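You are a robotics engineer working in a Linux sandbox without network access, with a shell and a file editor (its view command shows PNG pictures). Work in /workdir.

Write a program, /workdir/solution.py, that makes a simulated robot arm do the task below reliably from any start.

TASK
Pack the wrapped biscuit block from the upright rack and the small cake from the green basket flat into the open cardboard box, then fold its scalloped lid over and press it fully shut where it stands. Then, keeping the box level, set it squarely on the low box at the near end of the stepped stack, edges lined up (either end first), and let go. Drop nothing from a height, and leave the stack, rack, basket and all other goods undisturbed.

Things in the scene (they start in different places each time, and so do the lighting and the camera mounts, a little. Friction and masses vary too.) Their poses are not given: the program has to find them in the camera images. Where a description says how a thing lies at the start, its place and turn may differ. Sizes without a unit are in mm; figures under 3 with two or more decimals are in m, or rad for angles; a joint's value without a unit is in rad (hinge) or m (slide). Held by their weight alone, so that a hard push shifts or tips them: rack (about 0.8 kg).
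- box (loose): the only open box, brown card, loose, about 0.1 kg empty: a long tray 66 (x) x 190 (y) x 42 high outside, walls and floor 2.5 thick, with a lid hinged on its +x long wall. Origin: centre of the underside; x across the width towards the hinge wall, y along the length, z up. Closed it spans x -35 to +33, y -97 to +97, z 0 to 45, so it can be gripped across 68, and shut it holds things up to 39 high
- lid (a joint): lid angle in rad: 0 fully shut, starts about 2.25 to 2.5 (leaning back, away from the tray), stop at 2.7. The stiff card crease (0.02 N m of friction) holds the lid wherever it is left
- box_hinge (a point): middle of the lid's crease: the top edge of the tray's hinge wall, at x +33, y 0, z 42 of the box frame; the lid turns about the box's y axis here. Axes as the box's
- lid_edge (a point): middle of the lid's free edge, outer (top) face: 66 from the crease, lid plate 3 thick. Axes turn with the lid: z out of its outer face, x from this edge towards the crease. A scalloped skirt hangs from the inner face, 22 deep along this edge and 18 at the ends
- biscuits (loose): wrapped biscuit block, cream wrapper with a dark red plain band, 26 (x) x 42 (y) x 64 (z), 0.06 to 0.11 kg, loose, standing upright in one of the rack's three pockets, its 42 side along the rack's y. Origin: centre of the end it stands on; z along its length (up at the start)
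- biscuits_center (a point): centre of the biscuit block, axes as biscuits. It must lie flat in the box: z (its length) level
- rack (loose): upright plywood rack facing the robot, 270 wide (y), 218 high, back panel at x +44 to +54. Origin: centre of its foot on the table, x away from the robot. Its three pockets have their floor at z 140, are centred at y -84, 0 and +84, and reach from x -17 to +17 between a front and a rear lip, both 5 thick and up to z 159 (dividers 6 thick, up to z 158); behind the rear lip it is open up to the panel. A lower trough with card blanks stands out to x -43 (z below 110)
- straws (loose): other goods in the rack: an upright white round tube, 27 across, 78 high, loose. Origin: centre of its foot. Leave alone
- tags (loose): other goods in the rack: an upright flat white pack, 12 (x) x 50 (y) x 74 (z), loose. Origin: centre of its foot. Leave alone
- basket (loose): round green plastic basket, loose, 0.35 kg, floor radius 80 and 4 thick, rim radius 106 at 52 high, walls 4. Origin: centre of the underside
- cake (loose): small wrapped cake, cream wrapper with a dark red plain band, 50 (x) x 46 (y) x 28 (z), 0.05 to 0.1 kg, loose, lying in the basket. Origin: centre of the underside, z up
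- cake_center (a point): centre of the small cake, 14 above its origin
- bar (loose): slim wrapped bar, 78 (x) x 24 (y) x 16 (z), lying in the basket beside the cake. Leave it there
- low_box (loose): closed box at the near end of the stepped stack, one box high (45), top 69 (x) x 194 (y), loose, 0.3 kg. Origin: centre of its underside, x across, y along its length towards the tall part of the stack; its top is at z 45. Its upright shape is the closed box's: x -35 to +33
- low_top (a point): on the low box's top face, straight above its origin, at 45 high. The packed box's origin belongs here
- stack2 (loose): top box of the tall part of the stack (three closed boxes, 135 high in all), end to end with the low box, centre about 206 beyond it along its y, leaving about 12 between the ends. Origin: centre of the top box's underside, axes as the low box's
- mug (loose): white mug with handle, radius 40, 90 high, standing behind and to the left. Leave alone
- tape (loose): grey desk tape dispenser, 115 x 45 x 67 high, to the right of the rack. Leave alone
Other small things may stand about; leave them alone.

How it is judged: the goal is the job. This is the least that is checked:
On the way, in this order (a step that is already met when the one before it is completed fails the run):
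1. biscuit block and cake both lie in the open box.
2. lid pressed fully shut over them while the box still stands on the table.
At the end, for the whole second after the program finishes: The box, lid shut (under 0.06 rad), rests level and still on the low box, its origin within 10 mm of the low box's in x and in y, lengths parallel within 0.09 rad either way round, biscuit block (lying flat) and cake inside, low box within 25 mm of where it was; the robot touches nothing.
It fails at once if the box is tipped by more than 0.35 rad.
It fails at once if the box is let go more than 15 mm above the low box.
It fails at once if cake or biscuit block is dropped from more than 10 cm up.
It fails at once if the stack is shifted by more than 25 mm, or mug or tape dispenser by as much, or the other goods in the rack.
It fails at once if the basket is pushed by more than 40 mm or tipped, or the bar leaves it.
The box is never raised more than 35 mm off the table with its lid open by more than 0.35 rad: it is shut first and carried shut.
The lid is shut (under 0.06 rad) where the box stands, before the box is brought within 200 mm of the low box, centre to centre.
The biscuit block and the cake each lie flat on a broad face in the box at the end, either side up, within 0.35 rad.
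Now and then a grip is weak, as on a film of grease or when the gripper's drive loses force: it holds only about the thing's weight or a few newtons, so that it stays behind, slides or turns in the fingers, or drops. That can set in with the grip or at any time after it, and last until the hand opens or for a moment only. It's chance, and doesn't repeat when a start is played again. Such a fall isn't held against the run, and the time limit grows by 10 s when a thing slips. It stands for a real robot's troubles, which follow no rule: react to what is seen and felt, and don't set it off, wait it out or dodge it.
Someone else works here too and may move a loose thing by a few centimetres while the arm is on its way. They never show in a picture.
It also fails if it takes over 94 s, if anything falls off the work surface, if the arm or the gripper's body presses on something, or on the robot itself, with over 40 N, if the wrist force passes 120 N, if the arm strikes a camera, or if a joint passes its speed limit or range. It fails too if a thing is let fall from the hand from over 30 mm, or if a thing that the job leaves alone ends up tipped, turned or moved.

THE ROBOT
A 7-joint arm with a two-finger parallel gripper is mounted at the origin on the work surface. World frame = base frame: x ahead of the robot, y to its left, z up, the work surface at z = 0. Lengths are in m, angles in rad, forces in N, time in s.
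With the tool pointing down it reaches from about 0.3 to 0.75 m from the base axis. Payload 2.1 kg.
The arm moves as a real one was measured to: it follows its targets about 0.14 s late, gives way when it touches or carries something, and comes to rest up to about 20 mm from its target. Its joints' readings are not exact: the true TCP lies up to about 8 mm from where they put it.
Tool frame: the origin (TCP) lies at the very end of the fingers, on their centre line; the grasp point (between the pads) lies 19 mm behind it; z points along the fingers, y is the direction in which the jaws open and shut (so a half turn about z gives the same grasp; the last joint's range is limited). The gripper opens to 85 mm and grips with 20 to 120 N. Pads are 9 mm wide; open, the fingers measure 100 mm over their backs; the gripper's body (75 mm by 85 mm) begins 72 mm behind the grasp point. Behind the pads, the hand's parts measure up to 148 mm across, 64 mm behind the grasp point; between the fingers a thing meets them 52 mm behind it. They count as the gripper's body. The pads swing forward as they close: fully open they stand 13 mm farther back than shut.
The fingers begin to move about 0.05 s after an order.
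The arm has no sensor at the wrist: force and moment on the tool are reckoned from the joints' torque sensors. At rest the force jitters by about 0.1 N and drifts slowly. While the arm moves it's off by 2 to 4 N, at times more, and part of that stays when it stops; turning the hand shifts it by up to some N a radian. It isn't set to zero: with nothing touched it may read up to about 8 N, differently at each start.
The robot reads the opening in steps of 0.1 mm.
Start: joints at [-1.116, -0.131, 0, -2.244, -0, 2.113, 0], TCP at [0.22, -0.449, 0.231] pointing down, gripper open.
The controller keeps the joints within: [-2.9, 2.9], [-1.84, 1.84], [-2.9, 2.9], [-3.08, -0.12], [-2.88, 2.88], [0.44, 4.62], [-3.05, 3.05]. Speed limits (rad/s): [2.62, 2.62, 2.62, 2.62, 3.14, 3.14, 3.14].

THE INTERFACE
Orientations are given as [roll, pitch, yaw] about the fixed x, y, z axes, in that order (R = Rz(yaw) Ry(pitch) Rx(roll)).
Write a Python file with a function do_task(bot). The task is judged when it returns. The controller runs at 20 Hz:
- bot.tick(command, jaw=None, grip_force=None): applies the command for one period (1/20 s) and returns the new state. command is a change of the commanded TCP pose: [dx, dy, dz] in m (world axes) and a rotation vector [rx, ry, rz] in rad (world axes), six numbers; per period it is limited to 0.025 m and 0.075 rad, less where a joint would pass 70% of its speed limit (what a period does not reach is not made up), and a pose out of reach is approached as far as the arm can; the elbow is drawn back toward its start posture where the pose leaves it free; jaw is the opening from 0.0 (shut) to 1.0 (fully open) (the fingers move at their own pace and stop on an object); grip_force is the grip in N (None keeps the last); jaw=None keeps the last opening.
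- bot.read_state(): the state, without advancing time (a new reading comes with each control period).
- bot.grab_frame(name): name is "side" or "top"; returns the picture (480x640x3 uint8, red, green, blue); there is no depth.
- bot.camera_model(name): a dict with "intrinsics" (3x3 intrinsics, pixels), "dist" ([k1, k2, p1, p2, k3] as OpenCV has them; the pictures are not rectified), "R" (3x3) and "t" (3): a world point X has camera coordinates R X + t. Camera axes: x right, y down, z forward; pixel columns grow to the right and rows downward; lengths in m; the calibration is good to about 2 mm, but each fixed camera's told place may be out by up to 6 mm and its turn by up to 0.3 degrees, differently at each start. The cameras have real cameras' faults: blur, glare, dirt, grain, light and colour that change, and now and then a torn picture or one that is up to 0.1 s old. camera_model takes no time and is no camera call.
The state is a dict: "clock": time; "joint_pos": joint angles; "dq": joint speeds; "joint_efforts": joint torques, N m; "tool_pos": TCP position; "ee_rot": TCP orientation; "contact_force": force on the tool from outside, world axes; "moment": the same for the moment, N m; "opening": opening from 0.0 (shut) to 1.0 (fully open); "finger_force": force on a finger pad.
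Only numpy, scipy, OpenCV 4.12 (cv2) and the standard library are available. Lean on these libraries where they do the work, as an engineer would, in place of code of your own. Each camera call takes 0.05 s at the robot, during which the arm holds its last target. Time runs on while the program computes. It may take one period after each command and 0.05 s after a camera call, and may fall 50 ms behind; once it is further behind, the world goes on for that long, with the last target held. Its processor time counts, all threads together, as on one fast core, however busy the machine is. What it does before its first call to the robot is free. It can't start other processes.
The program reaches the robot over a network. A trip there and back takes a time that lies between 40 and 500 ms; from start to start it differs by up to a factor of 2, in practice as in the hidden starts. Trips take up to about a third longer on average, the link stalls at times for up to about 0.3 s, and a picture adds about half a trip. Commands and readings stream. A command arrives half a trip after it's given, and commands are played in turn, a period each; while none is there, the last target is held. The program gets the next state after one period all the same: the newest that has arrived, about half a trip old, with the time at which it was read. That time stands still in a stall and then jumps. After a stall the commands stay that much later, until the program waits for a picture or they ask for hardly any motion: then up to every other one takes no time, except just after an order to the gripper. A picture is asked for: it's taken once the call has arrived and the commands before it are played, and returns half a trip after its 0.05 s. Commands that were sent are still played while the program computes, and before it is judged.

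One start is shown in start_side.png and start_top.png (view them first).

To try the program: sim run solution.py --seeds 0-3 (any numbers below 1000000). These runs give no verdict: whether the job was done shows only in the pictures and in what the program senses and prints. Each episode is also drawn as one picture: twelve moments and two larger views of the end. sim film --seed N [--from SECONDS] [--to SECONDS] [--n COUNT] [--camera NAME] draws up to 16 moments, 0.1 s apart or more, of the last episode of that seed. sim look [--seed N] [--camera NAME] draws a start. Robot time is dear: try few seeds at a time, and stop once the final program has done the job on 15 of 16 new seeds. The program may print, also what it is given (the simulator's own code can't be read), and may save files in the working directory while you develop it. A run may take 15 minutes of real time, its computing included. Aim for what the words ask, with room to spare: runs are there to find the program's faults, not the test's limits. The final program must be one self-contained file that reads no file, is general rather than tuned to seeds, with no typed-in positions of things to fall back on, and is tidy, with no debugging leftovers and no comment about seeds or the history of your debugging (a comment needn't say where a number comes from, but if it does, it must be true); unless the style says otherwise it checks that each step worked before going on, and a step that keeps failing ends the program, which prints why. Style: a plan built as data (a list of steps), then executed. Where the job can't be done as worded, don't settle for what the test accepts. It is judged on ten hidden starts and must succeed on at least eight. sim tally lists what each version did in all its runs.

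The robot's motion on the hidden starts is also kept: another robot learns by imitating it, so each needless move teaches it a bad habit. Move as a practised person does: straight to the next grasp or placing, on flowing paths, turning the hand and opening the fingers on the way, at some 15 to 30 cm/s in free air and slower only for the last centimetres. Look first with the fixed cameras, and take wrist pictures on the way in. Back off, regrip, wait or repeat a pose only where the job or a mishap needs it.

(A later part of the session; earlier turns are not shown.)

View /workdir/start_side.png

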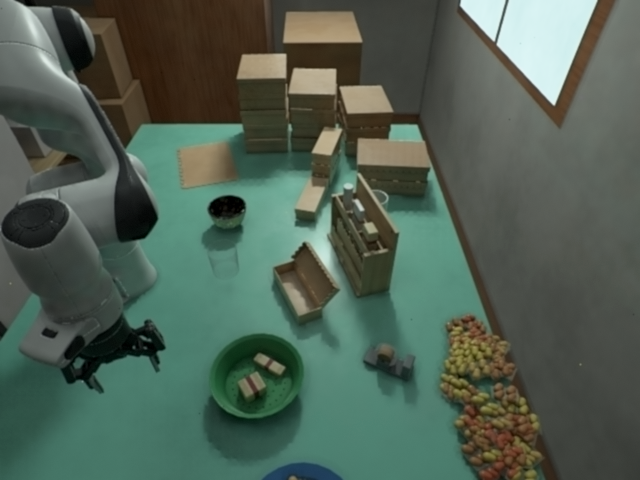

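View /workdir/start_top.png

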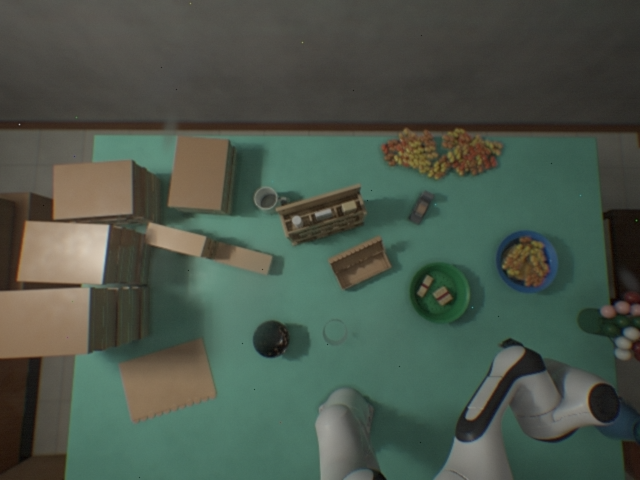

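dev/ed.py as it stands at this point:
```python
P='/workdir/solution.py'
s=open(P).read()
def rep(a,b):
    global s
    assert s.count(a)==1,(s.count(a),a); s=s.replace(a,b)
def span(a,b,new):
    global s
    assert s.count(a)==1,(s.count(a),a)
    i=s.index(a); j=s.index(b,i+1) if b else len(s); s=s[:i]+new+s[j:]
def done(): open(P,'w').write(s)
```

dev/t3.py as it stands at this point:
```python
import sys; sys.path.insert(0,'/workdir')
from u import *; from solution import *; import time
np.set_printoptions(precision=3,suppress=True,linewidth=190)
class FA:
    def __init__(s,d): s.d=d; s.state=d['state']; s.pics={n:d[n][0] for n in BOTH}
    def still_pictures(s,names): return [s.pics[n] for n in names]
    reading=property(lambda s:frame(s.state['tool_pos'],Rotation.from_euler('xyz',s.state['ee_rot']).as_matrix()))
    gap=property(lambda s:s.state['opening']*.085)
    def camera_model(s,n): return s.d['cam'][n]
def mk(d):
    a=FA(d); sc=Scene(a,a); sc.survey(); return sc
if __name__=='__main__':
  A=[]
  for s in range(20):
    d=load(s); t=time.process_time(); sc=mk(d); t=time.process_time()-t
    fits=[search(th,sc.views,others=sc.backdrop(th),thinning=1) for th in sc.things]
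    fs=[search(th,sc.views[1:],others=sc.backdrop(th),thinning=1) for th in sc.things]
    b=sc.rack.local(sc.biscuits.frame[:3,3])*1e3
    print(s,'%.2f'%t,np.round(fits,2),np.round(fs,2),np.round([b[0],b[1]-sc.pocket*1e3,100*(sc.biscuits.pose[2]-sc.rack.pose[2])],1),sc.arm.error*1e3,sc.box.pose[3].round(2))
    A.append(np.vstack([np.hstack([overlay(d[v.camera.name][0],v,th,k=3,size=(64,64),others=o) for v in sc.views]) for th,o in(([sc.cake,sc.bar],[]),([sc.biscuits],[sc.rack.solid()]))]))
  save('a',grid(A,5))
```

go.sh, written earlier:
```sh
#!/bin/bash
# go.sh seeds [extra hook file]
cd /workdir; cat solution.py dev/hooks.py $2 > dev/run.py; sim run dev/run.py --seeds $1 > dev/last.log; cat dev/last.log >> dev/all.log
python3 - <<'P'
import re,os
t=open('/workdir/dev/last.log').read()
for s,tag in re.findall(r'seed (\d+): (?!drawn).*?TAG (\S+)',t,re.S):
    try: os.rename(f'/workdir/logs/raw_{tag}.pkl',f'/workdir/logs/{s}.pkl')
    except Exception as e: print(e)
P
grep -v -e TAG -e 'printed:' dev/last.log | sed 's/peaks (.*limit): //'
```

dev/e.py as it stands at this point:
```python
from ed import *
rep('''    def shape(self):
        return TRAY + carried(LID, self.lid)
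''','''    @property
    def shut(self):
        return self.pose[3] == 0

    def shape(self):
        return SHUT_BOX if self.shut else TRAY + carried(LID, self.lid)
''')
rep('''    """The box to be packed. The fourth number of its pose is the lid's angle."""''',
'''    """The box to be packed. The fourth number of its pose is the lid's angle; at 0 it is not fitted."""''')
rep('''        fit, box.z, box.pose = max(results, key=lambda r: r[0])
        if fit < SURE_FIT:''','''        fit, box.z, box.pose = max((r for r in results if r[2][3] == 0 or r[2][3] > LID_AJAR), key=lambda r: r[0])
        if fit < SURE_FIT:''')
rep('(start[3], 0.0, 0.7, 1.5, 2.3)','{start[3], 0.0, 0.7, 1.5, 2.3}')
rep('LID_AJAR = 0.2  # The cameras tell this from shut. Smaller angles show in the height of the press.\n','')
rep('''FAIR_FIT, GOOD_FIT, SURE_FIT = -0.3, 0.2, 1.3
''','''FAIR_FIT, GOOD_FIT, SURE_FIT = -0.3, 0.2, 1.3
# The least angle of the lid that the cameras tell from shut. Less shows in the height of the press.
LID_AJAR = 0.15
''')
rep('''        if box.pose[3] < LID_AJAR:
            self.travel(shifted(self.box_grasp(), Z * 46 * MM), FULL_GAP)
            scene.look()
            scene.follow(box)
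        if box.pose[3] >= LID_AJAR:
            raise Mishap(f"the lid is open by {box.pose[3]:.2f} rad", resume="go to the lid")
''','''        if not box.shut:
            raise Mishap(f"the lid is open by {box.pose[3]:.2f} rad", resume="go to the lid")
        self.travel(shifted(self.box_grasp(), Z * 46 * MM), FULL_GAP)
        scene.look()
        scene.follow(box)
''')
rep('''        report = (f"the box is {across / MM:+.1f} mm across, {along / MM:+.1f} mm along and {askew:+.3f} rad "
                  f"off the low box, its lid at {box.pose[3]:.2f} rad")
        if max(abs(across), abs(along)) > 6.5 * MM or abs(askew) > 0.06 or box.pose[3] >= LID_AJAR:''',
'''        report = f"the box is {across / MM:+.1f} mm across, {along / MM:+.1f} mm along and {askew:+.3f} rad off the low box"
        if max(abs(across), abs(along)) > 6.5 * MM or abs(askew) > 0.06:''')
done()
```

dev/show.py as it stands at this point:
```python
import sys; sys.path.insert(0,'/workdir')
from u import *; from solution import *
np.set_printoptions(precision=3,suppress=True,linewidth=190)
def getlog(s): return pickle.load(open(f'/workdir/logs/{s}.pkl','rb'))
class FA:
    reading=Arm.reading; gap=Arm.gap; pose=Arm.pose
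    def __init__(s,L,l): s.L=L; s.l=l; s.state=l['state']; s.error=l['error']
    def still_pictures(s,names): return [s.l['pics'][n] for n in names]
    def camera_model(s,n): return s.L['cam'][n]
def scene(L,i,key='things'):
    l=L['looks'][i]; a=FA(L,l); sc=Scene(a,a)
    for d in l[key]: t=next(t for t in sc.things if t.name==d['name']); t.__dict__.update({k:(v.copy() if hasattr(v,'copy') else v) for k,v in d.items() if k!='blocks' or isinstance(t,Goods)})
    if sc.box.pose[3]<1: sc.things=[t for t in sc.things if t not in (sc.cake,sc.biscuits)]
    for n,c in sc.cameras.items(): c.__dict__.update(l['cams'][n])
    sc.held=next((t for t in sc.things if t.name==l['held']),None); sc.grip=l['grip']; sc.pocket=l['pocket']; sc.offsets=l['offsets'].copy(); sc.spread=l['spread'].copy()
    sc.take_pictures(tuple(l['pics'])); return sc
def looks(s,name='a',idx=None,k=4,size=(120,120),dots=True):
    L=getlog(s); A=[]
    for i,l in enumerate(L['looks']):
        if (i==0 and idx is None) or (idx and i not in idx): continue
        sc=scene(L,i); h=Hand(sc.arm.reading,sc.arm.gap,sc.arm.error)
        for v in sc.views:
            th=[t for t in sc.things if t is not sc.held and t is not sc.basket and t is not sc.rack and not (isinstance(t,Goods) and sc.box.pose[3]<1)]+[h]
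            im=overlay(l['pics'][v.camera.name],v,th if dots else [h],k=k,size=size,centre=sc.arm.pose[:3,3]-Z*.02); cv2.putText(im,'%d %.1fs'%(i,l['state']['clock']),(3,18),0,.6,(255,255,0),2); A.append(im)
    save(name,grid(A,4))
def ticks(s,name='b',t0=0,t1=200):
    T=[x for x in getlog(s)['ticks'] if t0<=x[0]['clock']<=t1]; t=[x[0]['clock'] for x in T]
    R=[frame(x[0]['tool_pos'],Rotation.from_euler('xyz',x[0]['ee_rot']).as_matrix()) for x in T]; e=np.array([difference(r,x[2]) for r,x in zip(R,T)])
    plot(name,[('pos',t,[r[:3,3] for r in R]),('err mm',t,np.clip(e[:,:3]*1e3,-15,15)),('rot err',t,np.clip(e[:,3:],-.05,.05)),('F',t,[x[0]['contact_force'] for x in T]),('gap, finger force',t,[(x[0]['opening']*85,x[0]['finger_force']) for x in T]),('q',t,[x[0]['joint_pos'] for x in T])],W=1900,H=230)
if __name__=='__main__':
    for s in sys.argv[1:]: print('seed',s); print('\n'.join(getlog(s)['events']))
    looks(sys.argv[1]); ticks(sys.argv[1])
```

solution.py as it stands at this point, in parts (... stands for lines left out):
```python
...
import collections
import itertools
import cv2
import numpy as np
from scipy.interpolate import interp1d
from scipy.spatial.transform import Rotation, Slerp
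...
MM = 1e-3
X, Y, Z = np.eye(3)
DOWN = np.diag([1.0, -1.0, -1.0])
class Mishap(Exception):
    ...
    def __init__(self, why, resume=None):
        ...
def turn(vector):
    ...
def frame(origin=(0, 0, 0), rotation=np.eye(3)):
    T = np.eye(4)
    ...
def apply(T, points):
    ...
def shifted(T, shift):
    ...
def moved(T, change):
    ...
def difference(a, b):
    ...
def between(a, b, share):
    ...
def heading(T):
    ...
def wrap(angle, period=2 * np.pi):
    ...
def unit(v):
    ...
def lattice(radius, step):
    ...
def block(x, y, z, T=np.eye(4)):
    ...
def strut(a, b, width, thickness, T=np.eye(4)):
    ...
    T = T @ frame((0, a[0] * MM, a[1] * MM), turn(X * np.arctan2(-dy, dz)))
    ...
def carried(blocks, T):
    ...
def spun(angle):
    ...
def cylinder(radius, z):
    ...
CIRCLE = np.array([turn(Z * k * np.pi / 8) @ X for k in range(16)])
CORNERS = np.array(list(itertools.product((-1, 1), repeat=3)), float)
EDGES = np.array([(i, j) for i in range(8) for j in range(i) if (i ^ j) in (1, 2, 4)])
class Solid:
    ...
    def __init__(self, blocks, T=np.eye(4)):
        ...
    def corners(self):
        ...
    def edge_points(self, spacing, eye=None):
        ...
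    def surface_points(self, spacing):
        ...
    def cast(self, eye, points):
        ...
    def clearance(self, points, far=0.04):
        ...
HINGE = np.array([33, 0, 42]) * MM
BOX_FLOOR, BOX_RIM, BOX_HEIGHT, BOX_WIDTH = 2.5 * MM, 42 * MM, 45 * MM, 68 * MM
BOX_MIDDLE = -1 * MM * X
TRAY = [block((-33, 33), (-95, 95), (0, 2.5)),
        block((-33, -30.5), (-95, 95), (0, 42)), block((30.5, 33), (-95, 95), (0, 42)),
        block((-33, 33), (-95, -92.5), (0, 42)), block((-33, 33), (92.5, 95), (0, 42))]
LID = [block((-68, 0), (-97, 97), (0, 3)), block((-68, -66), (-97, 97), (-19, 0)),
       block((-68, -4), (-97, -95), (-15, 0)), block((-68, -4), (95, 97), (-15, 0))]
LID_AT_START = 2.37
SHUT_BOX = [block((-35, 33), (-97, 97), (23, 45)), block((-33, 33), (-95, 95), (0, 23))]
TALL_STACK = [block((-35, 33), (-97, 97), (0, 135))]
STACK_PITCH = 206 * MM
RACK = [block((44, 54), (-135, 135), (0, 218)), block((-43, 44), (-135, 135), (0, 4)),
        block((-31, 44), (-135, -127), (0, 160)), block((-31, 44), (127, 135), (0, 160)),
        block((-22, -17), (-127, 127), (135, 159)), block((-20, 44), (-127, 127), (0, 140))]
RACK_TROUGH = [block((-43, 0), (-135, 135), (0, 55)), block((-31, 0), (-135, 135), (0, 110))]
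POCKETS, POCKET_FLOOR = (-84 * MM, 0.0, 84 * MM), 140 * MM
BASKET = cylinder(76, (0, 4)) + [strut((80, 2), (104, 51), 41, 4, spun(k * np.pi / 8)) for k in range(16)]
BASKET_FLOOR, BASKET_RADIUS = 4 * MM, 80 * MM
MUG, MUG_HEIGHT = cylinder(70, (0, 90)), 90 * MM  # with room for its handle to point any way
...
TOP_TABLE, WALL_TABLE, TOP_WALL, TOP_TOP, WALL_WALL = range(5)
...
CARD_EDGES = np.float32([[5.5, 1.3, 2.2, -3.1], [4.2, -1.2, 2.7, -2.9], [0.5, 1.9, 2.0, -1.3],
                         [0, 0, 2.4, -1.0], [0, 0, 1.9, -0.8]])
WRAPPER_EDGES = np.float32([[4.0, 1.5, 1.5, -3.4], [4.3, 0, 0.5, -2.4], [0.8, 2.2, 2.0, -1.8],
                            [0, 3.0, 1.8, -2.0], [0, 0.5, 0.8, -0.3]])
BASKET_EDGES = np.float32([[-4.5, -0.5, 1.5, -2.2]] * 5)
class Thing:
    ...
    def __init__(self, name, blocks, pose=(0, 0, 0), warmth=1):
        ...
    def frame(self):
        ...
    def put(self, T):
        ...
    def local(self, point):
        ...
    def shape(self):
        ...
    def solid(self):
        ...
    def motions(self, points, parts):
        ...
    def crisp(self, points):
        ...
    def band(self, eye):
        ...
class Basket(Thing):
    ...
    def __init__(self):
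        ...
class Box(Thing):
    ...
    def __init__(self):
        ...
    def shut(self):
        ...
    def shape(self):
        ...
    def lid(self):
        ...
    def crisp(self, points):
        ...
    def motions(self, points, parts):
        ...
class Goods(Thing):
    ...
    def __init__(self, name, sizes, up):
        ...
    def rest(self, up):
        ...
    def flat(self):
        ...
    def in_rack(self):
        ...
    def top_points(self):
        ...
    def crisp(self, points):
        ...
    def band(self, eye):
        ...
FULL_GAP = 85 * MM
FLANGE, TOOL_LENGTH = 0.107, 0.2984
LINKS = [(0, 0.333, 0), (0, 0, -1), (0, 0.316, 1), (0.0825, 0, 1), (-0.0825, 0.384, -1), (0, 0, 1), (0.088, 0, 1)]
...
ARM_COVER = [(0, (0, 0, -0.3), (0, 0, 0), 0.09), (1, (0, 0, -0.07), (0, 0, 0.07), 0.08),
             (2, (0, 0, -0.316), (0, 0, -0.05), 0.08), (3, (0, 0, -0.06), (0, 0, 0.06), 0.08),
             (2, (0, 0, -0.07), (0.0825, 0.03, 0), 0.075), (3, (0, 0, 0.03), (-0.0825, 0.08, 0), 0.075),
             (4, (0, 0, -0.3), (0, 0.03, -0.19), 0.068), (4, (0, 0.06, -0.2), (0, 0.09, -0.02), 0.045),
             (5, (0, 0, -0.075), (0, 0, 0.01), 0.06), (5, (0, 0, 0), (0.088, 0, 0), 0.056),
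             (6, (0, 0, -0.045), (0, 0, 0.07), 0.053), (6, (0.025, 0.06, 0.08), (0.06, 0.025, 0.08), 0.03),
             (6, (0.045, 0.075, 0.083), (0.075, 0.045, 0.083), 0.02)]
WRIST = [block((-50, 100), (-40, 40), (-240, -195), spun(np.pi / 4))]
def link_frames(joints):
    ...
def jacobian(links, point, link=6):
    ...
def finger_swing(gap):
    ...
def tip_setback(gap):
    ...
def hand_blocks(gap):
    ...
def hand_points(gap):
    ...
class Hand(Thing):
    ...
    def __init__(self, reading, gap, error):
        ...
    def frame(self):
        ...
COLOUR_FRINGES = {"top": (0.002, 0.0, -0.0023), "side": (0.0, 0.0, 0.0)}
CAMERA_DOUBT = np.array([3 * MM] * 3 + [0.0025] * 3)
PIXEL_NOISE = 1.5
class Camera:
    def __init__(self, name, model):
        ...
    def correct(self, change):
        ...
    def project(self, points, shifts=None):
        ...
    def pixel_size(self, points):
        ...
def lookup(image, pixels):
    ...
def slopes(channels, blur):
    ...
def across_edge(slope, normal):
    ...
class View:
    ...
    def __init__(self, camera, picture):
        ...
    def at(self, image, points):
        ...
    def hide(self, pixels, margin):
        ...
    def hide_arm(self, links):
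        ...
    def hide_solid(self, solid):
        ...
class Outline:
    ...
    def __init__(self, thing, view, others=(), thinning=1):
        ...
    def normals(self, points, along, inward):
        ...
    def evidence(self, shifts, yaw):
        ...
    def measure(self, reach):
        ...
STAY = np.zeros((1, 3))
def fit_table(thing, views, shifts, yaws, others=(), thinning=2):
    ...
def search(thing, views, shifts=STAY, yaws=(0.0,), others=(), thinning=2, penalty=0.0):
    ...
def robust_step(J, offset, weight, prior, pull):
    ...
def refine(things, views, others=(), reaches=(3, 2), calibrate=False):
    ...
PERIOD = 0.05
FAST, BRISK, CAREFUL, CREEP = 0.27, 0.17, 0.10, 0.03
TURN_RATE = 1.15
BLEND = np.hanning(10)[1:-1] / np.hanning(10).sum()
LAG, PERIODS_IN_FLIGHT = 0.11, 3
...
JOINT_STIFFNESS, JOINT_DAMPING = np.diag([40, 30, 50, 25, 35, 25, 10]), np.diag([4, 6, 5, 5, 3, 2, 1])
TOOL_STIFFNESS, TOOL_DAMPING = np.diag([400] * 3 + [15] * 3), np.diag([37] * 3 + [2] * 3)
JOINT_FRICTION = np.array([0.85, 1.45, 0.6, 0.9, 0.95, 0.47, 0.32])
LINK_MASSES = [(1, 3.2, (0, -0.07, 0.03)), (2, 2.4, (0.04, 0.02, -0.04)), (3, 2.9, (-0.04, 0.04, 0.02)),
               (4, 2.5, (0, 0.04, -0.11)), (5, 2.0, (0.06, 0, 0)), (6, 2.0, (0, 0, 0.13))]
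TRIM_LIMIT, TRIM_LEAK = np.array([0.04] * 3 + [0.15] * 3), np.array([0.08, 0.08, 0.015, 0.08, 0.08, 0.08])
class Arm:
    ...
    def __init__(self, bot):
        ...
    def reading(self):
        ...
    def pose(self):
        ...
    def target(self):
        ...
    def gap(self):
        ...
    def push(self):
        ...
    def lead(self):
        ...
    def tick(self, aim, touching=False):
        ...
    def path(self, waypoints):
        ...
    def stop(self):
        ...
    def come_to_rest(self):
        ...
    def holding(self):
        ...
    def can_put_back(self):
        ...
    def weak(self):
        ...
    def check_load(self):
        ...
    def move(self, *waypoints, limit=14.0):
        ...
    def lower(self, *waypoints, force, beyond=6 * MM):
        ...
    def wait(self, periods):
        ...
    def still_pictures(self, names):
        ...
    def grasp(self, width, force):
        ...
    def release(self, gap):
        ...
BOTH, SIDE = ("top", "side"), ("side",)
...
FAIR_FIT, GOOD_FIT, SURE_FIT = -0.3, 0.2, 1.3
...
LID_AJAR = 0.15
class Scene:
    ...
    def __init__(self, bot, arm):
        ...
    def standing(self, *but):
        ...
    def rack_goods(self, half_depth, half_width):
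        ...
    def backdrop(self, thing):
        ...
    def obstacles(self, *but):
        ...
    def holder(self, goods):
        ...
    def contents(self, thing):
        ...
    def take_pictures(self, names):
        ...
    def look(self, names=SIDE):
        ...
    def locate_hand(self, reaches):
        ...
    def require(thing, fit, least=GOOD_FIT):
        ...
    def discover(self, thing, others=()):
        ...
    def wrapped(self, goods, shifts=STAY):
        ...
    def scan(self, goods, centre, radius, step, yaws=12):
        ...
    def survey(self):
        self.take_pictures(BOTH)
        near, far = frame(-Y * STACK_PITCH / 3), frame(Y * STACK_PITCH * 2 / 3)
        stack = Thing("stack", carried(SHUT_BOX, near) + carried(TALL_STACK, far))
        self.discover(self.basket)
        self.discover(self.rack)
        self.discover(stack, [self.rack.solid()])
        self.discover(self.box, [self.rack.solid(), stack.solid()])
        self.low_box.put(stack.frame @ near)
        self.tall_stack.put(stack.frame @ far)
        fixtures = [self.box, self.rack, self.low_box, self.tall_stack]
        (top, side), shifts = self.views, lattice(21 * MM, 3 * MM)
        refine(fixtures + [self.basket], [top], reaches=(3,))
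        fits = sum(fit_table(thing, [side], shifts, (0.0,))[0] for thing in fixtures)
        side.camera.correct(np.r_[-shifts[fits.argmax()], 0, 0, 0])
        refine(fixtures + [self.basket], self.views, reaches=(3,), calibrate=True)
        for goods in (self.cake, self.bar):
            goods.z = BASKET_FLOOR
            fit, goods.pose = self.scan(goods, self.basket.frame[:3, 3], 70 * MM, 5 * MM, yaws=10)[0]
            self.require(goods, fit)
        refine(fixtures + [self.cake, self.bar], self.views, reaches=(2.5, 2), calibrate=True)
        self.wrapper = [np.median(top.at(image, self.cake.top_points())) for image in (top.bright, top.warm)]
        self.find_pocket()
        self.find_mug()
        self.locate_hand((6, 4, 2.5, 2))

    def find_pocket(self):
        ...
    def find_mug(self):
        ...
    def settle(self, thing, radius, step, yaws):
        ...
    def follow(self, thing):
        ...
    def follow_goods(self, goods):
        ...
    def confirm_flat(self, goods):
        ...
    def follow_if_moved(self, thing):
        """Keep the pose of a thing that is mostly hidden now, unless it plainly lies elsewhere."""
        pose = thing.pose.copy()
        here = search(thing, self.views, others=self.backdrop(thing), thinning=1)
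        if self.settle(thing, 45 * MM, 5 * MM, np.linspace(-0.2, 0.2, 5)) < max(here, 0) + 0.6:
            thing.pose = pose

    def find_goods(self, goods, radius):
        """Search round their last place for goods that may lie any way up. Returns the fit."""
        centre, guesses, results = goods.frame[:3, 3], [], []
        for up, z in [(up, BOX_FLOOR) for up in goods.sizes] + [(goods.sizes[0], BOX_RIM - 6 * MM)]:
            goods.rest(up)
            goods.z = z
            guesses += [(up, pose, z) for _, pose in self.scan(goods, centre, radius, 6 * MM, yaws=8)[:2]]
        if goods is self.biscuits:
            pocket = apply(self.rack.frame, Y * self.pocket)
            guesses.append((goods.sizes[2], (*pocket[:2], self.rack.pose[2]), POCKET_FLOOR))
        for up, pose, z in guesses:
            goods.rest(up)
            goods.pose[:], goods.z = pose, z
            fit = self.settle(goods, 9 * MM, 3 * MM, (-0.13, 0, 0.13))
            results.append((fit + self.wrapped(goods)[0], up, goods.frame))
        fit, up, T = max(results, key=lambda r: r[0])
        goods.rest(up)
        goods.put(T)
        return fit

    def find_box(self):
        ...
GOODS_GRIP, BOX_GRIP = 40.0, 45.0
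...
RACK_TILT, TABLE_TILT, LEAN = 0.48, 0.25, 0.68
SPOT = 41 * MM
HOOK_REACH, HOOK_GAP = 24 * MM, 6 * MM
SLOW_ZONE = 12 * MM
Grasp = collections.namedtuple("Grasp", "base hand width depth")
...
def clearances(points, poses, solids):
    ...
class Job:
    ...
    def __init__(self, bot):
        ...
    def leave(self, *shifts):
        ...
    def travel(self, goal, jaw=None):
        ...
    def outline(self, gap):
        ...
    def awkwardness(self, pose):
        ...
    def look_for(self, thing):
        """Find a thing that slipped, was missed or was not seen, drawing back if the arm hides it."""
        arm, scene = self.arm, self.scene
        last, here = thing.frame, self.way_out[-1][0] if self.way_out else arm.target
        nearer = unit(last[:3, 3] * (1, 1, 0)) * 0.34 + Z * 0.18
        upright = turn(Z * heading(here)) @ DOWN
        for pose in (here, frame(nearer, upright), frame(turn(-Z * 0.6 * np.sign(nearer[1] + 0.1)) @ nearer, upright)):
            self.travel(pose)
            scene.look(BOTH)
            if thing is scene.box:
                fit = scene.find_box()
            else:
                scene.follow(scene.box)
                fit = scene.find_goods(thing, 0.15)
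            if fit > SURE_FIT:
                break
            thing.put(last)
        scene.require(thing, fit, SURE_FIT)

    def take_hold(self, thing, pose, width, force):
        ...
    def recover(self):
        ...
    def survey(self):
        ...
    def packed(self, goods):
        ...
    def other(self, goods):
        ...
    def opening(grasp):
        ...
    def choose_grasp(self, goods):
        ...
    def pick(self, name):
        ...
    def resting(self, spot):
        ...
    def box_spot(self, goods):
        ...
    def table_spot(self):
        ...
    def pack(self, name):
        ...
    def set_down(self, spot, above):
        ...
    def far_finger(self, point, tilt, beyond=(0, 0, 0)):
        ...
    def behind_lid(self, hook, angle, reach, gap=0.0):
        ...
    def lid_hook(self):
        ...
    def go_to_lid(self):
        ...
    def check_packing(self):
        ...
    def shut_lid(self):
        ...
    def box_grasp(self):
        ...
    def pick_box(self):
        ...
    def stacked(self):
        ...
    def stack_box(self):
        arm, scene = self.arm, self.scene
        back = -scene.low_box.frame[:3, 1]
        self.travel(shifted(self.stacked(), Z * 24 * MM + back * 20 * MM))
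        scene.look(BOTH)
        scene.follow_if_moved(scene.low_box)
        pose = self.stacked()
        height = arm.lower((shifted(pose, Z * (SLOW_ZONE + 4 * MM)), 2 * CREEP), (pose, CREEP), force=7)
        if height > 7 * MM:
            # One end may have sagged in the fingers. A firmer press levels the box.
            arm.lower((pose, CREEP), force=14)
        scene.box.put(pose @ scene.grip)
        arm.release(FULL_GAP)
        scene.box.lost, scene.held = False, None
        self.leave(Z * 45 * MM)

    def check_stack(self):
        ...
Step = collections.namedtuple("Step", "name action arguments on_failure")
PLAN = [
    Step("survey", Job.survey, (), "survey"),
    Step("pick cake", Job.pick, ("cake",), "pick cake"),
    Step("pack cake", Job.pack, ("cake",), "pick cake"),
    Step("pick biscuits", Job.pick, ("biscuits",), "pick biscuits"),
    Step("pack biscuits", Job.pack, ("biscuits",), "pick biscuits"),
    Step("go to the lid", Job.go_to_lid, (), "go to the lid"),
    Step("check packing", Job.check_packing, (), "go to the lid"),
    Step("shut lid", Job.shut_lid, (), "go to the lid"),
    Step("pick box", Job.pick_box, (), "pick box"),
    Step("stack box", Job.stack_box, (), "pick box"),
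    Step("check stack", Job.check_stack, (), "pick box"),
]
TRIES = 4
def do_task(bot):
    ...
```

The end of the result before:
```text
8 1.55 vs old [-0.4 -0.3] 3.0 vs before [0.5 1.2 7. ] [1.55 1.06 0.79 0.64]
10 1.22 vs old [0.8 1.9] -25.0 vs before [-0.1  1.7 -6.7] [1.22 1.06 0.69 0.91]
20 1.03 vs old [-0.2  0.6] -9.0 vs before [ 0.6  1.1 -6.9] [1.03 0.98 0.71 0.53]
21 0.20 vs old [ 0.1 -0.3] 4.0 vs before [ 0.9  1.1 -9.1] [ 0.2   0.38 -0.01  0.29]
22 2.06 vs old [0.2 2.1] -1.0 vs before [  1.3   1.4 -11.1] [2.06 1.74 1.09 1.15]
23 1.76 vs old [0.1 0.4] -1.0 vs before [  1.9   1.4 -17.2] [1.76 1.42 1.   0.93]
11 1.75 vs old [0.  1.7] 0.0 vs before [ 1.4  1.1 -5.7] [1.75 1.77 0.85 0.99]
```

```bash
cd /workdir/dev && export OMP_NUM_THREADS=1 OPENBLAS_NUM_THREADS=1 && cat > t15.py <<'E'
from show import *
rng=np.random.default_rng(0)
for s in (8,10,20,21,22,23,11):
    L=getlog(s); o=[]
    for i in (3,6,7):
        sc=scene(L,i); sc.locate_hand((2,)); b=sc.low_box; p=b.pose.copy()
        here=search(b,sc.views,others=sc.backdrop(b),thinning=1); f=sc.settle(b,.045,.005,np.linspace(-.2,.2,5)); d=np.linalg.norm((b.pose-p)[:2])*1e3; t='%5.2f %5.2f %4.1f |'%(here,f,d)
        for a in (0,3.14,4.7):
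            b.pose=p+[.022*np.cos(a),.022*np.sin(a),0]; sc.follow_if_moved(b); t+=' %4.1f'%(np.linalg.norm((b.pose-p)[:2])*1e3)
        o.append(t)
    print(s,'   ||  '.join(o))
E
python3 t15.py
```

```text
8  4.26  4.25  0.3 |  0.3  0.3  0.4   ||   0.00  0.01  5.5 | 22.0 22.0 22.0   ||  -0.17  0.15 12.8 | 22.0 22.0 22.0
10  1.90  1.90  1.6 |  1.6  1.4  1.6   ||   0.00 -0.00 10.0 | 22.0 22.0 22.0   ||  -0.01  0.05  5.3 | 22.0 22.0 22.0
20  4.88  4.86  0.2 |  0.2  0.2  0.2   ||   1.18  1.21  1.9 |  2.0  2.0 22.0   ||   0.22  0.25  3.4 | 22.0 22.0 22.0
21  3.80  3.73  1.0 |  1.6  1.6  0.9   ||   0.31  0.32  3.2 | 22.0 22.0 22.0   ||   0.06  0.34 16.7 | 22.0 22.0 22.0
22  4.39  4.40  0.2 |  0.2  0.2  0.2   ||   0.05  0.08  7.2 | 22.0 22.0 22.0   ||   0.20  0.59 14.6 | 22.0 22.0 22.0
23  2.84  2.77  1.6 |  1.5  1.4  1.5   ||   0.27  0.26  1.7 | 22.0 22.0 22.0   ||   0.33  0.30  4.4 | 22.0 22.0 22.0
11  3.72  3.72  0.2 |  0.2  0.2  0.1   ||   0.00  0.00 11.2 | 22.0 22.0 22.0   ||   0.82  0.81  2.0 |  2.0 47.6  2.0
```

```bash
cd /workdir/dev && export OMP_NUM_THREADS=1 OPENBLAS_NUM_THREADS=1 && sed -i 's/for i in (3,6,7)/for i in (8,)/; s/,23,11)/,23)/' t15.py && python3 t15.py; python3 - <<'E'
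from show import *
for s in (8,10,20,21,22,23):
    L=getlog(s); o=[]
    for k in (slice(0,2),slice(1,2)):
        sc=scene(L,7); p=scene(L,6); sc.offsets,sc.spread=p.offsets,p.spread; sc.views=sc.views[k]; sc.locate_hand((4,2.5,2)); o.append(sc.arm.error*1e3)
    print(s,*o,L['looks'][8]['error']*1e3)
E
```

```text
8  1.49 -0.05 10.1 | 22.0 22.0 22.0
10  1.17  0.59  8.9 | 22.0 22.0 22.0
20  1.61  1.22 10.1 |  9.4  9.5 12.9
21  0.83  0.58  2.0 | 22.0 22.0  1.9
22  0.14  0.23 17.1 | 22.0 22.0 22.0
23  1.97  1.14 10.5 | 10.7 10.9 13.5
8 [ 2.939 -9.907 -1.063] [ 2.788 -9.717 -1.057] [  3.452 -11.065  -1.234]
10 [ 0.208 -3.582 -0.842] [-0.283 -2.708 -1.101] [ 1.323 -4.329 -0.305]
20 [ 0.893 -8.186 -2.133] [ 0.892 -8.022 -2.173] [ 1.93  -8.72  -1.979]
21 [ 1.203 -3.197  0.128] [ 1.046 -2.456 -0.118] [ 2.146 -3.98  -0.268]
22 [-0.485 -6.844 -0.142] [-0.785 -5.871 -0.506] [ 0.28  -7.172 -0.208]
23 [-1.655 -7.866 -2.47 ] [-1.7   -7.584 -2.583] [-1.347 -8.68  -1.717]
```

```bash
cd /workdir/dev && export OMP_NUM_THREADS=1 OPENBLAS_NUM_THREADS=1 && cat > e.py <<'E'
from ed import *
span('''        """Keep the pose of a thing that is mostly hidden now''','''    def find_goods''','''        """Keep the pose of a thing that the arm may hide, unless it plainly lies elsewhere."""
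        pose = thing.pose.copy()
        here = search(thing, self.views, others=self.backdrop(thing), thinning=1)
        if self.settle(thing, 45 * MM, 5 * MM, np.linspace(-0.2, 0.2, 5)) < max(here + 0.6, SURE_FIT):
            thing.pose = pose

''')
rep('''        scene.look()
        scene.follow(box)
        pose, box.lost''','''        scene.look(BOTH)
        scene.follow(box)
        if box.z == 0:
            scene.follow_if_moved(scene.low_box)
        pose, box.lost''')
rep('''        scene.look(BOTH)
        scene.follow_if_moved(scene.low_box)
        pose = self.stacked()''','''        scene.look(BOTH)
        pose = self.stacked()''')
rep('''        scene.follow(box)
        scene.follow_if_moved(scene.low_box)
        across''','''        scene.follow(box)
        across''')
done()
E
python3 e.py
(cat inj.py; echo "FAULTS=[('box',lambda d,j:np.linalg.norm(j.arm.pose[:2,3]-j.scene.low_box.pose[:2])<.06)]") > i1.py
./go.sh 12 dev/i1.py; python3 show.py 12 | grep -v 'biscuit block fit -'
```

```text
seed 12: ran (36.76 s, 0.68 s of it while the program computed)
  {'wrist_N': 23.11, 'joint_speed': 0.44}
    28.6 s, check stack: the box is +3.7 mm across, -14.0 mm along and +0.000 rad off the low box
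    done: the box is +1.9 mm across, -1.5 mm along and +0.001 rad off the low box
seed 12 drawn, picture: /workdir/pics/film_38_12.png
1 run
seed 12
  0.0 == survey
  0.3 hand err [-5.7  1.9  0.3] miss [-0. -0.  0.] dq 0.002
  0.3 == pick cake
  3.0 hand err [-5.4  0.2 -0.1] miss [ 0.1 -2.  -1.9] dq 0.007
  3.0   bar fit 1.04 moved [ 0.2 -1.2] [0.104]
  3.0   cake fit 2.04 moved [ 0.3 -0.5] [0.052]
  4.5 grasp None gap 44.2 force 42.6 miss [ 0.8 -0.9  0.6 -3.8  0.3  2.7]
  4.5 == pack cake
  7.5 hand err [-3.7 -0.5  0.1] miss [-0.9  0.1 -2.9] dq 0.071
  7.5   box fit 1.15 moved [1.2 0.3] [-0.001 -0.024] lid 2.32
  8.8 lower -> 0.3 miss [ 0.1 -0.9  0.3 -3.2 -0.5  4.2] push [-6.7  1.1 14.4]
  9.0 == pick biscuits
 11.1 hand err [-5.4 -1.3 -1.1] miss [-0.3  1.4 -2.1] dq 0.007
 11.1   rack fit 1.63 moved [4.9 0.6] [-0.04]
 11.1   biscuit block fit 4.11 moved [0.3 1.4] [-0.004]
 12.7 grasp None gap 40.0 force 41.7 miss [ 1.3 -0.5  0.7 -1.6 -2.7  1. ]
 12.7 == pack biscuits
 15.5 hand err [-3.3 -2.1 -1.2] miss [ 0.7  0.4 -3.2] dq 0.092
 15.5   box fit 1.31 moved [-0.5  0.8] [-0.002  0.01 ] lid 2.33
 16.9 lower -> -1.2 miss [ 1.7 -2.8 -1.2 -8.3 -4.8  8.6] push [-1.1  2.6  6.6]
 17.0 == go to the lid
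 18.3 hand err [-4.5 -2.9 -3.1] miss [-1.7  1.4 -5. ] dq 0.045
 18.3   box fit 1.42 moved [-0.4 -0.7] [0.    0.008] lid 2.34
 18.3 == check packing
 18.3   confirm cake True [ 0.72 -0.34 -0.62 -0.6   1.56] in box [ -3. -38.   2.]
 18.3   confirm biscuit block True [ 0.75 -0.78 -0.43 -0.29  1.01] in box [ 1. 38.  2.]
 18.3 == shut lid
 21.2 lower -> -1.4 miss [ 1.3 -0.9 -1.4 -0.7 -2.3 -1.1] push [-7.8 -2.1 11.5]
 21.2 == pick box
 22.2 hand err [-3.7 -2.1 -1.7] miss [ 0.3 -0.6 -4.5] dq 0.006
 22.2   box fit 2.41 moved [ 1.  -0.4] [0.002 0.   ] lid 0.00
 22.2   low box fit 3.04 moved [-0.3 -0.7] [-0.001]
 23.7 grasp None gap 66.7 force 50.8 miss [ 0.9 -0.1  1.2  0.7 -2.   0.4]
 23.7 == stack box
 25.1 INJECT box at [0.4   0.222 0.073]
 25.6 hand err [-2.3 -1.7 -1.5] miss [ 2.2 -2.4  3.3] dq 0.007
 25.9 lower -> 26.4 miss [  2.4 -20.3  26.4   2.8  -3.6  -0.3] push [ 0.4 -3.6  7.7]
 27.1 lower -> 26.1 miss [  3.6 -15.9  26.1  -1.7  -8.   -1.2] push [ 0. -5. 14.]
 27.4 == check stack
 28.6 hand err [-3.2 -0.8 -0.7] miss [-0.5 -2.  -2.2] dq 0.021
 28.6   box fit 3.30 moved [  3.8 -13.9] [0. 0.] lid 0.00
 28.6 == pick box
 30.0 hand err [-2.4 -1.7 -1.4] miss [ 1.6  0.5 -1.4] dq 0.003
 30.0   box fit 2.95 moved [ 0.5 -0. ] [-0.003  0.   ] lid 0.00
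 31.4 grasp None gap 66.8 force 49.5 miss [ 0.3 -0.4  1.1  0.5  0.5 -0.3]
 31.4 == stack box
 32.4 hand err [-2.7 -1.  -1.2] miss [ 0.5 -3.8 -2.5] dq 0.005
 33.7 lower -> 1.3 miss [ 0.8 -0.1  1.3 -1.3  2.8  0.9] push [-3.3 -3.4  8.7]
 34.1 == check stack
 35.4 hand err [-2.  -1.1 -1.2] miss [ 0.2 -0.9  2.3] dq 0.002
 35.4   box fit 3.06 moved [ 1.9 -1.5] [0.001 0.   ] lid 0.00
```

```bash
cd /workdir/dev && export OMP_NUM_THREADS=1 OPENBLAS_NUM_THREADS=1 && python3 - <<'E'
from show import *
L=getlog(12); A=[]
for i in (0,3):
    sc=scene(L,i); l=L['looks'][i]; print(sc.rack.pose,sc.biscuits.pose)
    for v in sc.views: A.append(overlay(l['pics'][v.camera.name],v,[sc.rack,sc.box,sc.biscuits],k=5,size=(150,150),centre=sc.rack.frame[:3,3]+Z*.1-X*.03))
save('a',grid(A,2))
E
```

View /workdir/pics/a.png

```text
[ 0.698 -0.019  0.043] [ 0.701 -0.102  0.043]
[ 0.703 -0.018  0.002] [ 0.703 -0.101  0.002]
```

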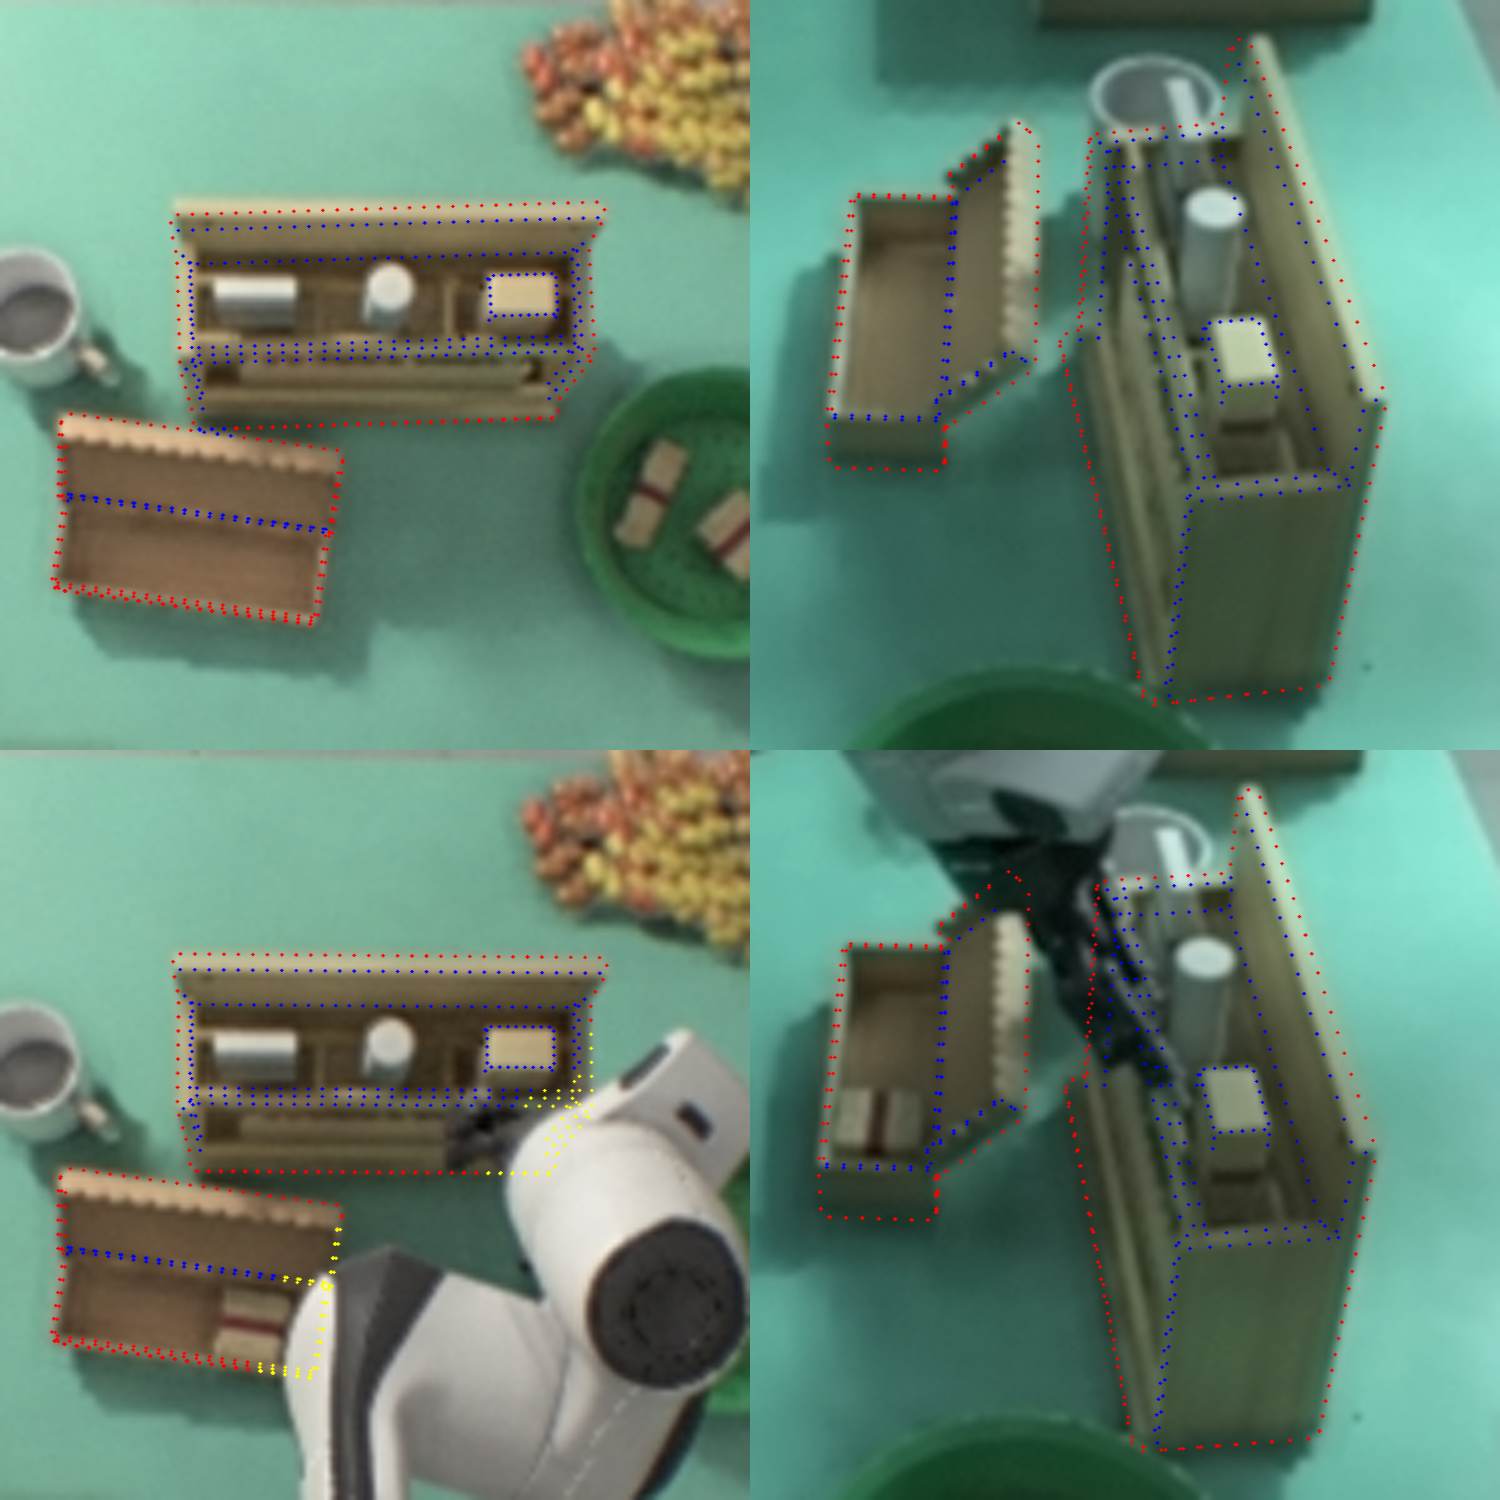

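```bash
cd /workdir/dev && export OMP_NUM_THREADS=1 OPENBLAS_NUM_THREADS=1 && cat > t16.py <<'E'
from t3 import *
def data(s):
    if s<20: return load(s)
    L=pickle.load(open(f'/workdir/logs/{s}.pkl','rb')); l=L['looks'][0]; return dict(state=l['state'],cam=L['cam'],**{n:[l['pics'][n]] for n in BOTH})
if __name__=='__main__':
  for s in range(24):
    t=time.process_time(); sc=mk(data(s)); t=time.process_time()-t
    o=[]
    for th in (sc.box,sc.rack,sc.low_box,sc.tall_stack):
        p=th.pose.copy(); f0=search(th,sc.views,others=sc.backdrop(th),thinning=1); f=search(th,sc.views,lattice(.008,.002),np.linspace(-.08,.08,9),sc.backdrop(th),1); o.append('%.2f %+.2f %4.1f %+.2f'%(f0,f-f0,np.linalg.norm((th.pose-p)[:2])*1e3,(th.pose-p)[2])); th.pose=p
    print('%2d %.1f'%(s,t),' | '.join(o))
E
python3 t16.py > t16.before; cat > e.py <<'E'
from ed import *
rep('''        refine(fixtures + [self.basket], [top], reaches=(3,))
''','''        for thing in fixtures:
            search(thing, [top], lattice(8 * MM, 2 * MM), np.linspace(-0.075, 0.075, 7))
        refine(fixtures + [self.basket], [top], reaches=(3,))
''')
done()
E
python3 e.py; python3 t16.py > t16.after; paste -d'\n' t16.before t16.after
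```

```text
 0 1.5 3.49 +0.00  0.0 +0.00 | 2.84 +0.00  2.0 +0.00 | 3.84 +0.15  2.0 +0.00 | 4.29 +0.00  0.0 +0.00
 0 1.2 3.49 +0.00  0.0 +0.00 | 2.84 +0.00  0.0 +0.00 | 3.85 +0.15  2.0 +0.00 | 4.29 +0.00  0.0 +0.00
 1 1.2 3.06 +0.07  2.0 -0.02 | 2.25 +0.00  0.0 +0.00 | 4.39 +0.01  2.0 +0.00 | 4.11 +0.00  0.0 +0.00
 1 1.0 3.07 +0.07  2.0 -0.02 | 2.24 +0.00  0.0 +0.00 | 4.39 +0.01  2.0 +0.00 | 4.10 +0.00  0.0 +0.00
 2 1.2 3.36 +0.01  0.0 -0.02 | 2.75 +0.01  2.0 +0.00 | 4.15 +0.00  0.0 +0.00 | 5.54 +0.05  2.0 -0.02
 2 1.2 3.36 +0.01  0.0 -0.02 | 2.76 +0.01  2.0 +0.00 | 4.15 +0.00  0.0 +0.00 | 5.54 +0.05  2.0 -0.02
 3 1.1 3.79 +0.03  2.0 -0.02 | 2.87 +0.01  2.0 +0.00 | 5.19 +0.04  2.0 +0.00 | 1.93 +0.02  2.0 +0.00
 3 1.6 3.79 +0.03  2.0 -0.02 | 2.87 +0.01  2.0 +0.00 | 5.19 +0.04  2.0 +0.00 | 1.93 +0.02  2.0 +0.00
 4 1.2 3.27 +0.11  2.0 -0.02 | 1.54 +0.07  2.0 +0.02 | 4.97 +0.00  0.0 +0.00 | 2.37 +0.04  2.8 -0.02
 4 1.5 3.30 +0.11  2.0 -0.02 | 1.54 +0.07  2.0 +0.02 | 4.97 +0.00  0.0 +0.00 | 2.36 +0.04  2.0 +0.00
 5 1.3 4.10 +0.02  0.0 -0.02 | 2.12 +0.01  2.0 +0.00 | 5.05 +0.03  0.0 -0.02 | 4.61 +0.00  0.0 +0.00
 5 1.5 4.10 +0.02  0.0 -0.02 | 2.12 +0.01  2.0 +0.00 | 5.01 +0.04  0.0 -0.02 | 4.61 +0.00  0.0 +0.00
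 6 1.4 4.02 +0.00  0.0 +0.00 | 2.50 +0.09  2.8 +0.00 | 5.58 +0.01  2.0 +0.00 | 4.64 +0.02  2.0 +0.00
 6 1.4 4.02 +0.00  0.0 +0.00 | 2.50 +0.09  2.8 +0.00 | 5.58 +0.01  2.0 +0.00 | 4.65 +0.01  2.0 +0.00
 7 1.6 2.75 +0.01  2.0 +0.00 | 2.53 +0.01  2.0 +0.00 | 3.60 +0.02  2.0 +0.00 | 2.91 +0.02  2.0 +0.00
 7 1.4 2.75 +0.01  2.0 +0.00 | 2.53 +0.00  2.0 +0.00 | 3.60 +0.02  2.0 +0.00 | 2.91 +0.02  2.0 +0.00
 8 1.6 2.91 +0.03  2.0 +0.00 | 1.83 +0.00  2.0 +0.00 | 5.11 +0.00  0.0 +0.02 | 2.27 +0.07  2.0 +0.02
 8 0.9 2.91 +0.03  2.0 +0.00 | 1.83 +0.01  2.0 +0.00 | 5.11 +0.01  0.0 +0.02 | 2.27 +0.07  2.0 +0.02
 9 1.0 3.87 +0.00  0.0 +0.00 | 1.65 +0.00  0.0 +0.00 | 5.44 +0.00  2.0 -0.02 | 2.53 +0.04  2.8 +0.02
 9 0.9 3.87 +0.00  0.0 +0.00 | 1.64 +0.01  2.0 +0.00 | 5.43 +0.01  2.0 -0.02 | 2.54 +0.03  2.8 +0.02
10 1.0 2.78 +0.00  2.0 +0.00 | 2.06 +0.00  0.0 +0.00 | 4.29 +0.00  0.0 +0.00 | 5.23 +0.00  0.0 +0.00
10 0.9 2.78 +0.01  2.0 +0.00 | 2.06 +0.00  0.0 +0.00 | 4.29 +0.00  0.0 +0.00 | 5.23 +0.00  0.0 +0.00
11 1.4 2.78 +0.00  2.0 +0.00 | 1.55 +0.01  2.0 +0.00 | 4.38 +0.00  2.0 +0.00 | 0.51 +0.05  2.8 +0.00
11 1.0 2.78 +0.00  2.0 +0.00 | 1.55 +0.01  2.0 +0.00 | 4.38 +0.00  2.0 +0.00 | 0.50 +0.05  2.8 +0.00
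12 1.1 3.91 +0.06  2.8 -0.02 | 1.64 +0.68  6.0 -0.04 | 5.63 +0.00  2.0 +0.00 | 5.22 +0.00  0.0 +0.00
12 1.0 3.95 +0.07  2.0 -0.02 | 2.29 +0.00  0.0 +0.00 | 5.63 +0.01  2.0 +0.00 | 5.20 +0.00  0.0 +0.00
13 1.6 3.97 +0.01  0.0 -0.02 | 2.28 +0.04  2.0 +0.00 | 6.01 +0.00  0.0 +0.00 | 5.98 +0.00  2.0 +0.00
13 1.5 3.97 +0.00  0.0 -0.02 | 2.28 +0.04  2.0 +0.00 | 6.01 +0.00  0.0 +0.00 | 5.92 +0.01  2.0 +0.00
14 1.6 4.20 +0.00  2.0 +0.00 | 2.00 +0.00  0.0 +0.00 | 5.32 +0.00  0.0 +0.00 | 4.63 +0.00  2.0 +0.00
14 1.1 4.20 +0.00  2.0 +0.00 | 2.00 +0.00  0.0 +0.00 | 5.32 +0.00  0.0 +0.00 | 4.63 +0.00  2.0 +0.00
15 1.5 4.20 +0.00  2.0 +0.00 | 2.38 +0.00  0.0 +0.00 | 6.16 +0.05  2.0 +0.00 | 4.22 +0.00  0.0 +0.00
15 0.9 4.20 +0.00  2.0 +0.00 | 2.38 +0.00  0.0 +0.00 | 6.16 +0.05  2.0 +0.00 | 4.22 +0.00  0.0 +0.00
16 1.5 3.38 +0.02  2.0 +0.00 | 2.55 +0.00  0.0 +0.00 | 5.81 +0.07  2.8 +0.00 | 2.80 +0.03  0.0 -0.02
16 1.0 3.38 +0.02  2.0 +0.00 | 2.55 +0.00  0.0 +0.00 | 5.81 +0.07  2.8 +0.00 | 2.80 +0.03  0.0 -0.02
17 1.1 3.79 +0.01  2.0 +0.00 | 2.33 +0.02  2.0 +0.00 | 5.25 +0.01  2.8 +0.00 | 4.91 +0.00  0.0 +0.00
17 0.9 3.79 +0.02  2.0 +0.00 | 2.33 +0.02  2.0 +0.00 | 5.25 +0.01  2.0 +0.00 | 4.91 +0.00  0.0 +0.00
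18 1.0 4.85 +0.00  2.0 +0.00 | 1.46 +0.02  2.0 +0.00 | 4.45 +0.07  2.0 +0.00 | 3.88 +0.01  2.0 +0.00
18 0.9 4.85 +0.00  2.0 +0.00 | 1.46 +0.02  2.0 +0.00 | 4.45 +0.07  2.0 +0.00 | 3.88 +0.01  2.0 +0.00
19 1.0 3.55 +0.00  0.0 +0.00 | 2.54 +0.02  2.0 +0.00 | 4.19 +0.01  2.0 +0.02 | 2.30 +0.17  6.0 +0.00
19 1.0 3.55 +0.00  0.0 +0.00 | 2.54 +0.02  2.0 +0.00 | 4.19 +0.01  2.0 +0.02 | 2.30 +0.17  6.0 +0.00
20 1.4 3.67 +0.03  2.8 +0.00 | 2.80 +0.03  2.0 -0.02 | 5.14 +0.04  2.0 +0.00 | 4.17 +0.01  2.0 +0.00
20 1.0 3.67 +0.03  2.8 +0.00 | 2.80 +0.03  2.0 -0.02 | 5.15 +0.04  2.0 +0.00 | 4.18 +0.01  2.0 +0.00
21 1.5 3.34 +0.02  0.0 -0.02 | 3.02 +0.00  0.0 +0.00 | 5.37 +0.00  0.0 +0.00 | 5.26 +0.07  2.0 +0.02
21 1.1 3.34 +0.02  0.0 -0.02 | 3.02 +0.00  0.0 +0.00 | 5.37 +0.00  0.0 +0.00 | 5.26 +0.07  2.0 +0.02
22 1.3 3.73 +0.00  2.0 +0.00 | 2.12 +0.02  2.0 +0.00 | 5.04 +0.02  2.0 +0.02 | 5.32 +0.00  0.0 +0.00
22 1.2 3.73 +0.00  2.0 +0.00 | 2.12 +0.02  2.0 +0.00 | 5.05 +0.02  2.0 +0.02 | 5.32 +0.00  0.0 +0.00
23 1.4 3.27 +0.00  2.0 +0.00 | 2.22 +0.00  0.0 +0.00 | 4.97 +0.14  2.0 +0.00 | 3.91 +0.15  2.8 +0.02
23 1.1 3.26 +0.00  2.0 +0.00 | 2.21 +0.00  0.0 +0.00 | 4.99 +0.14  2.0 +0.00 | 3.95 +0.15  2.8 +0.02
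```

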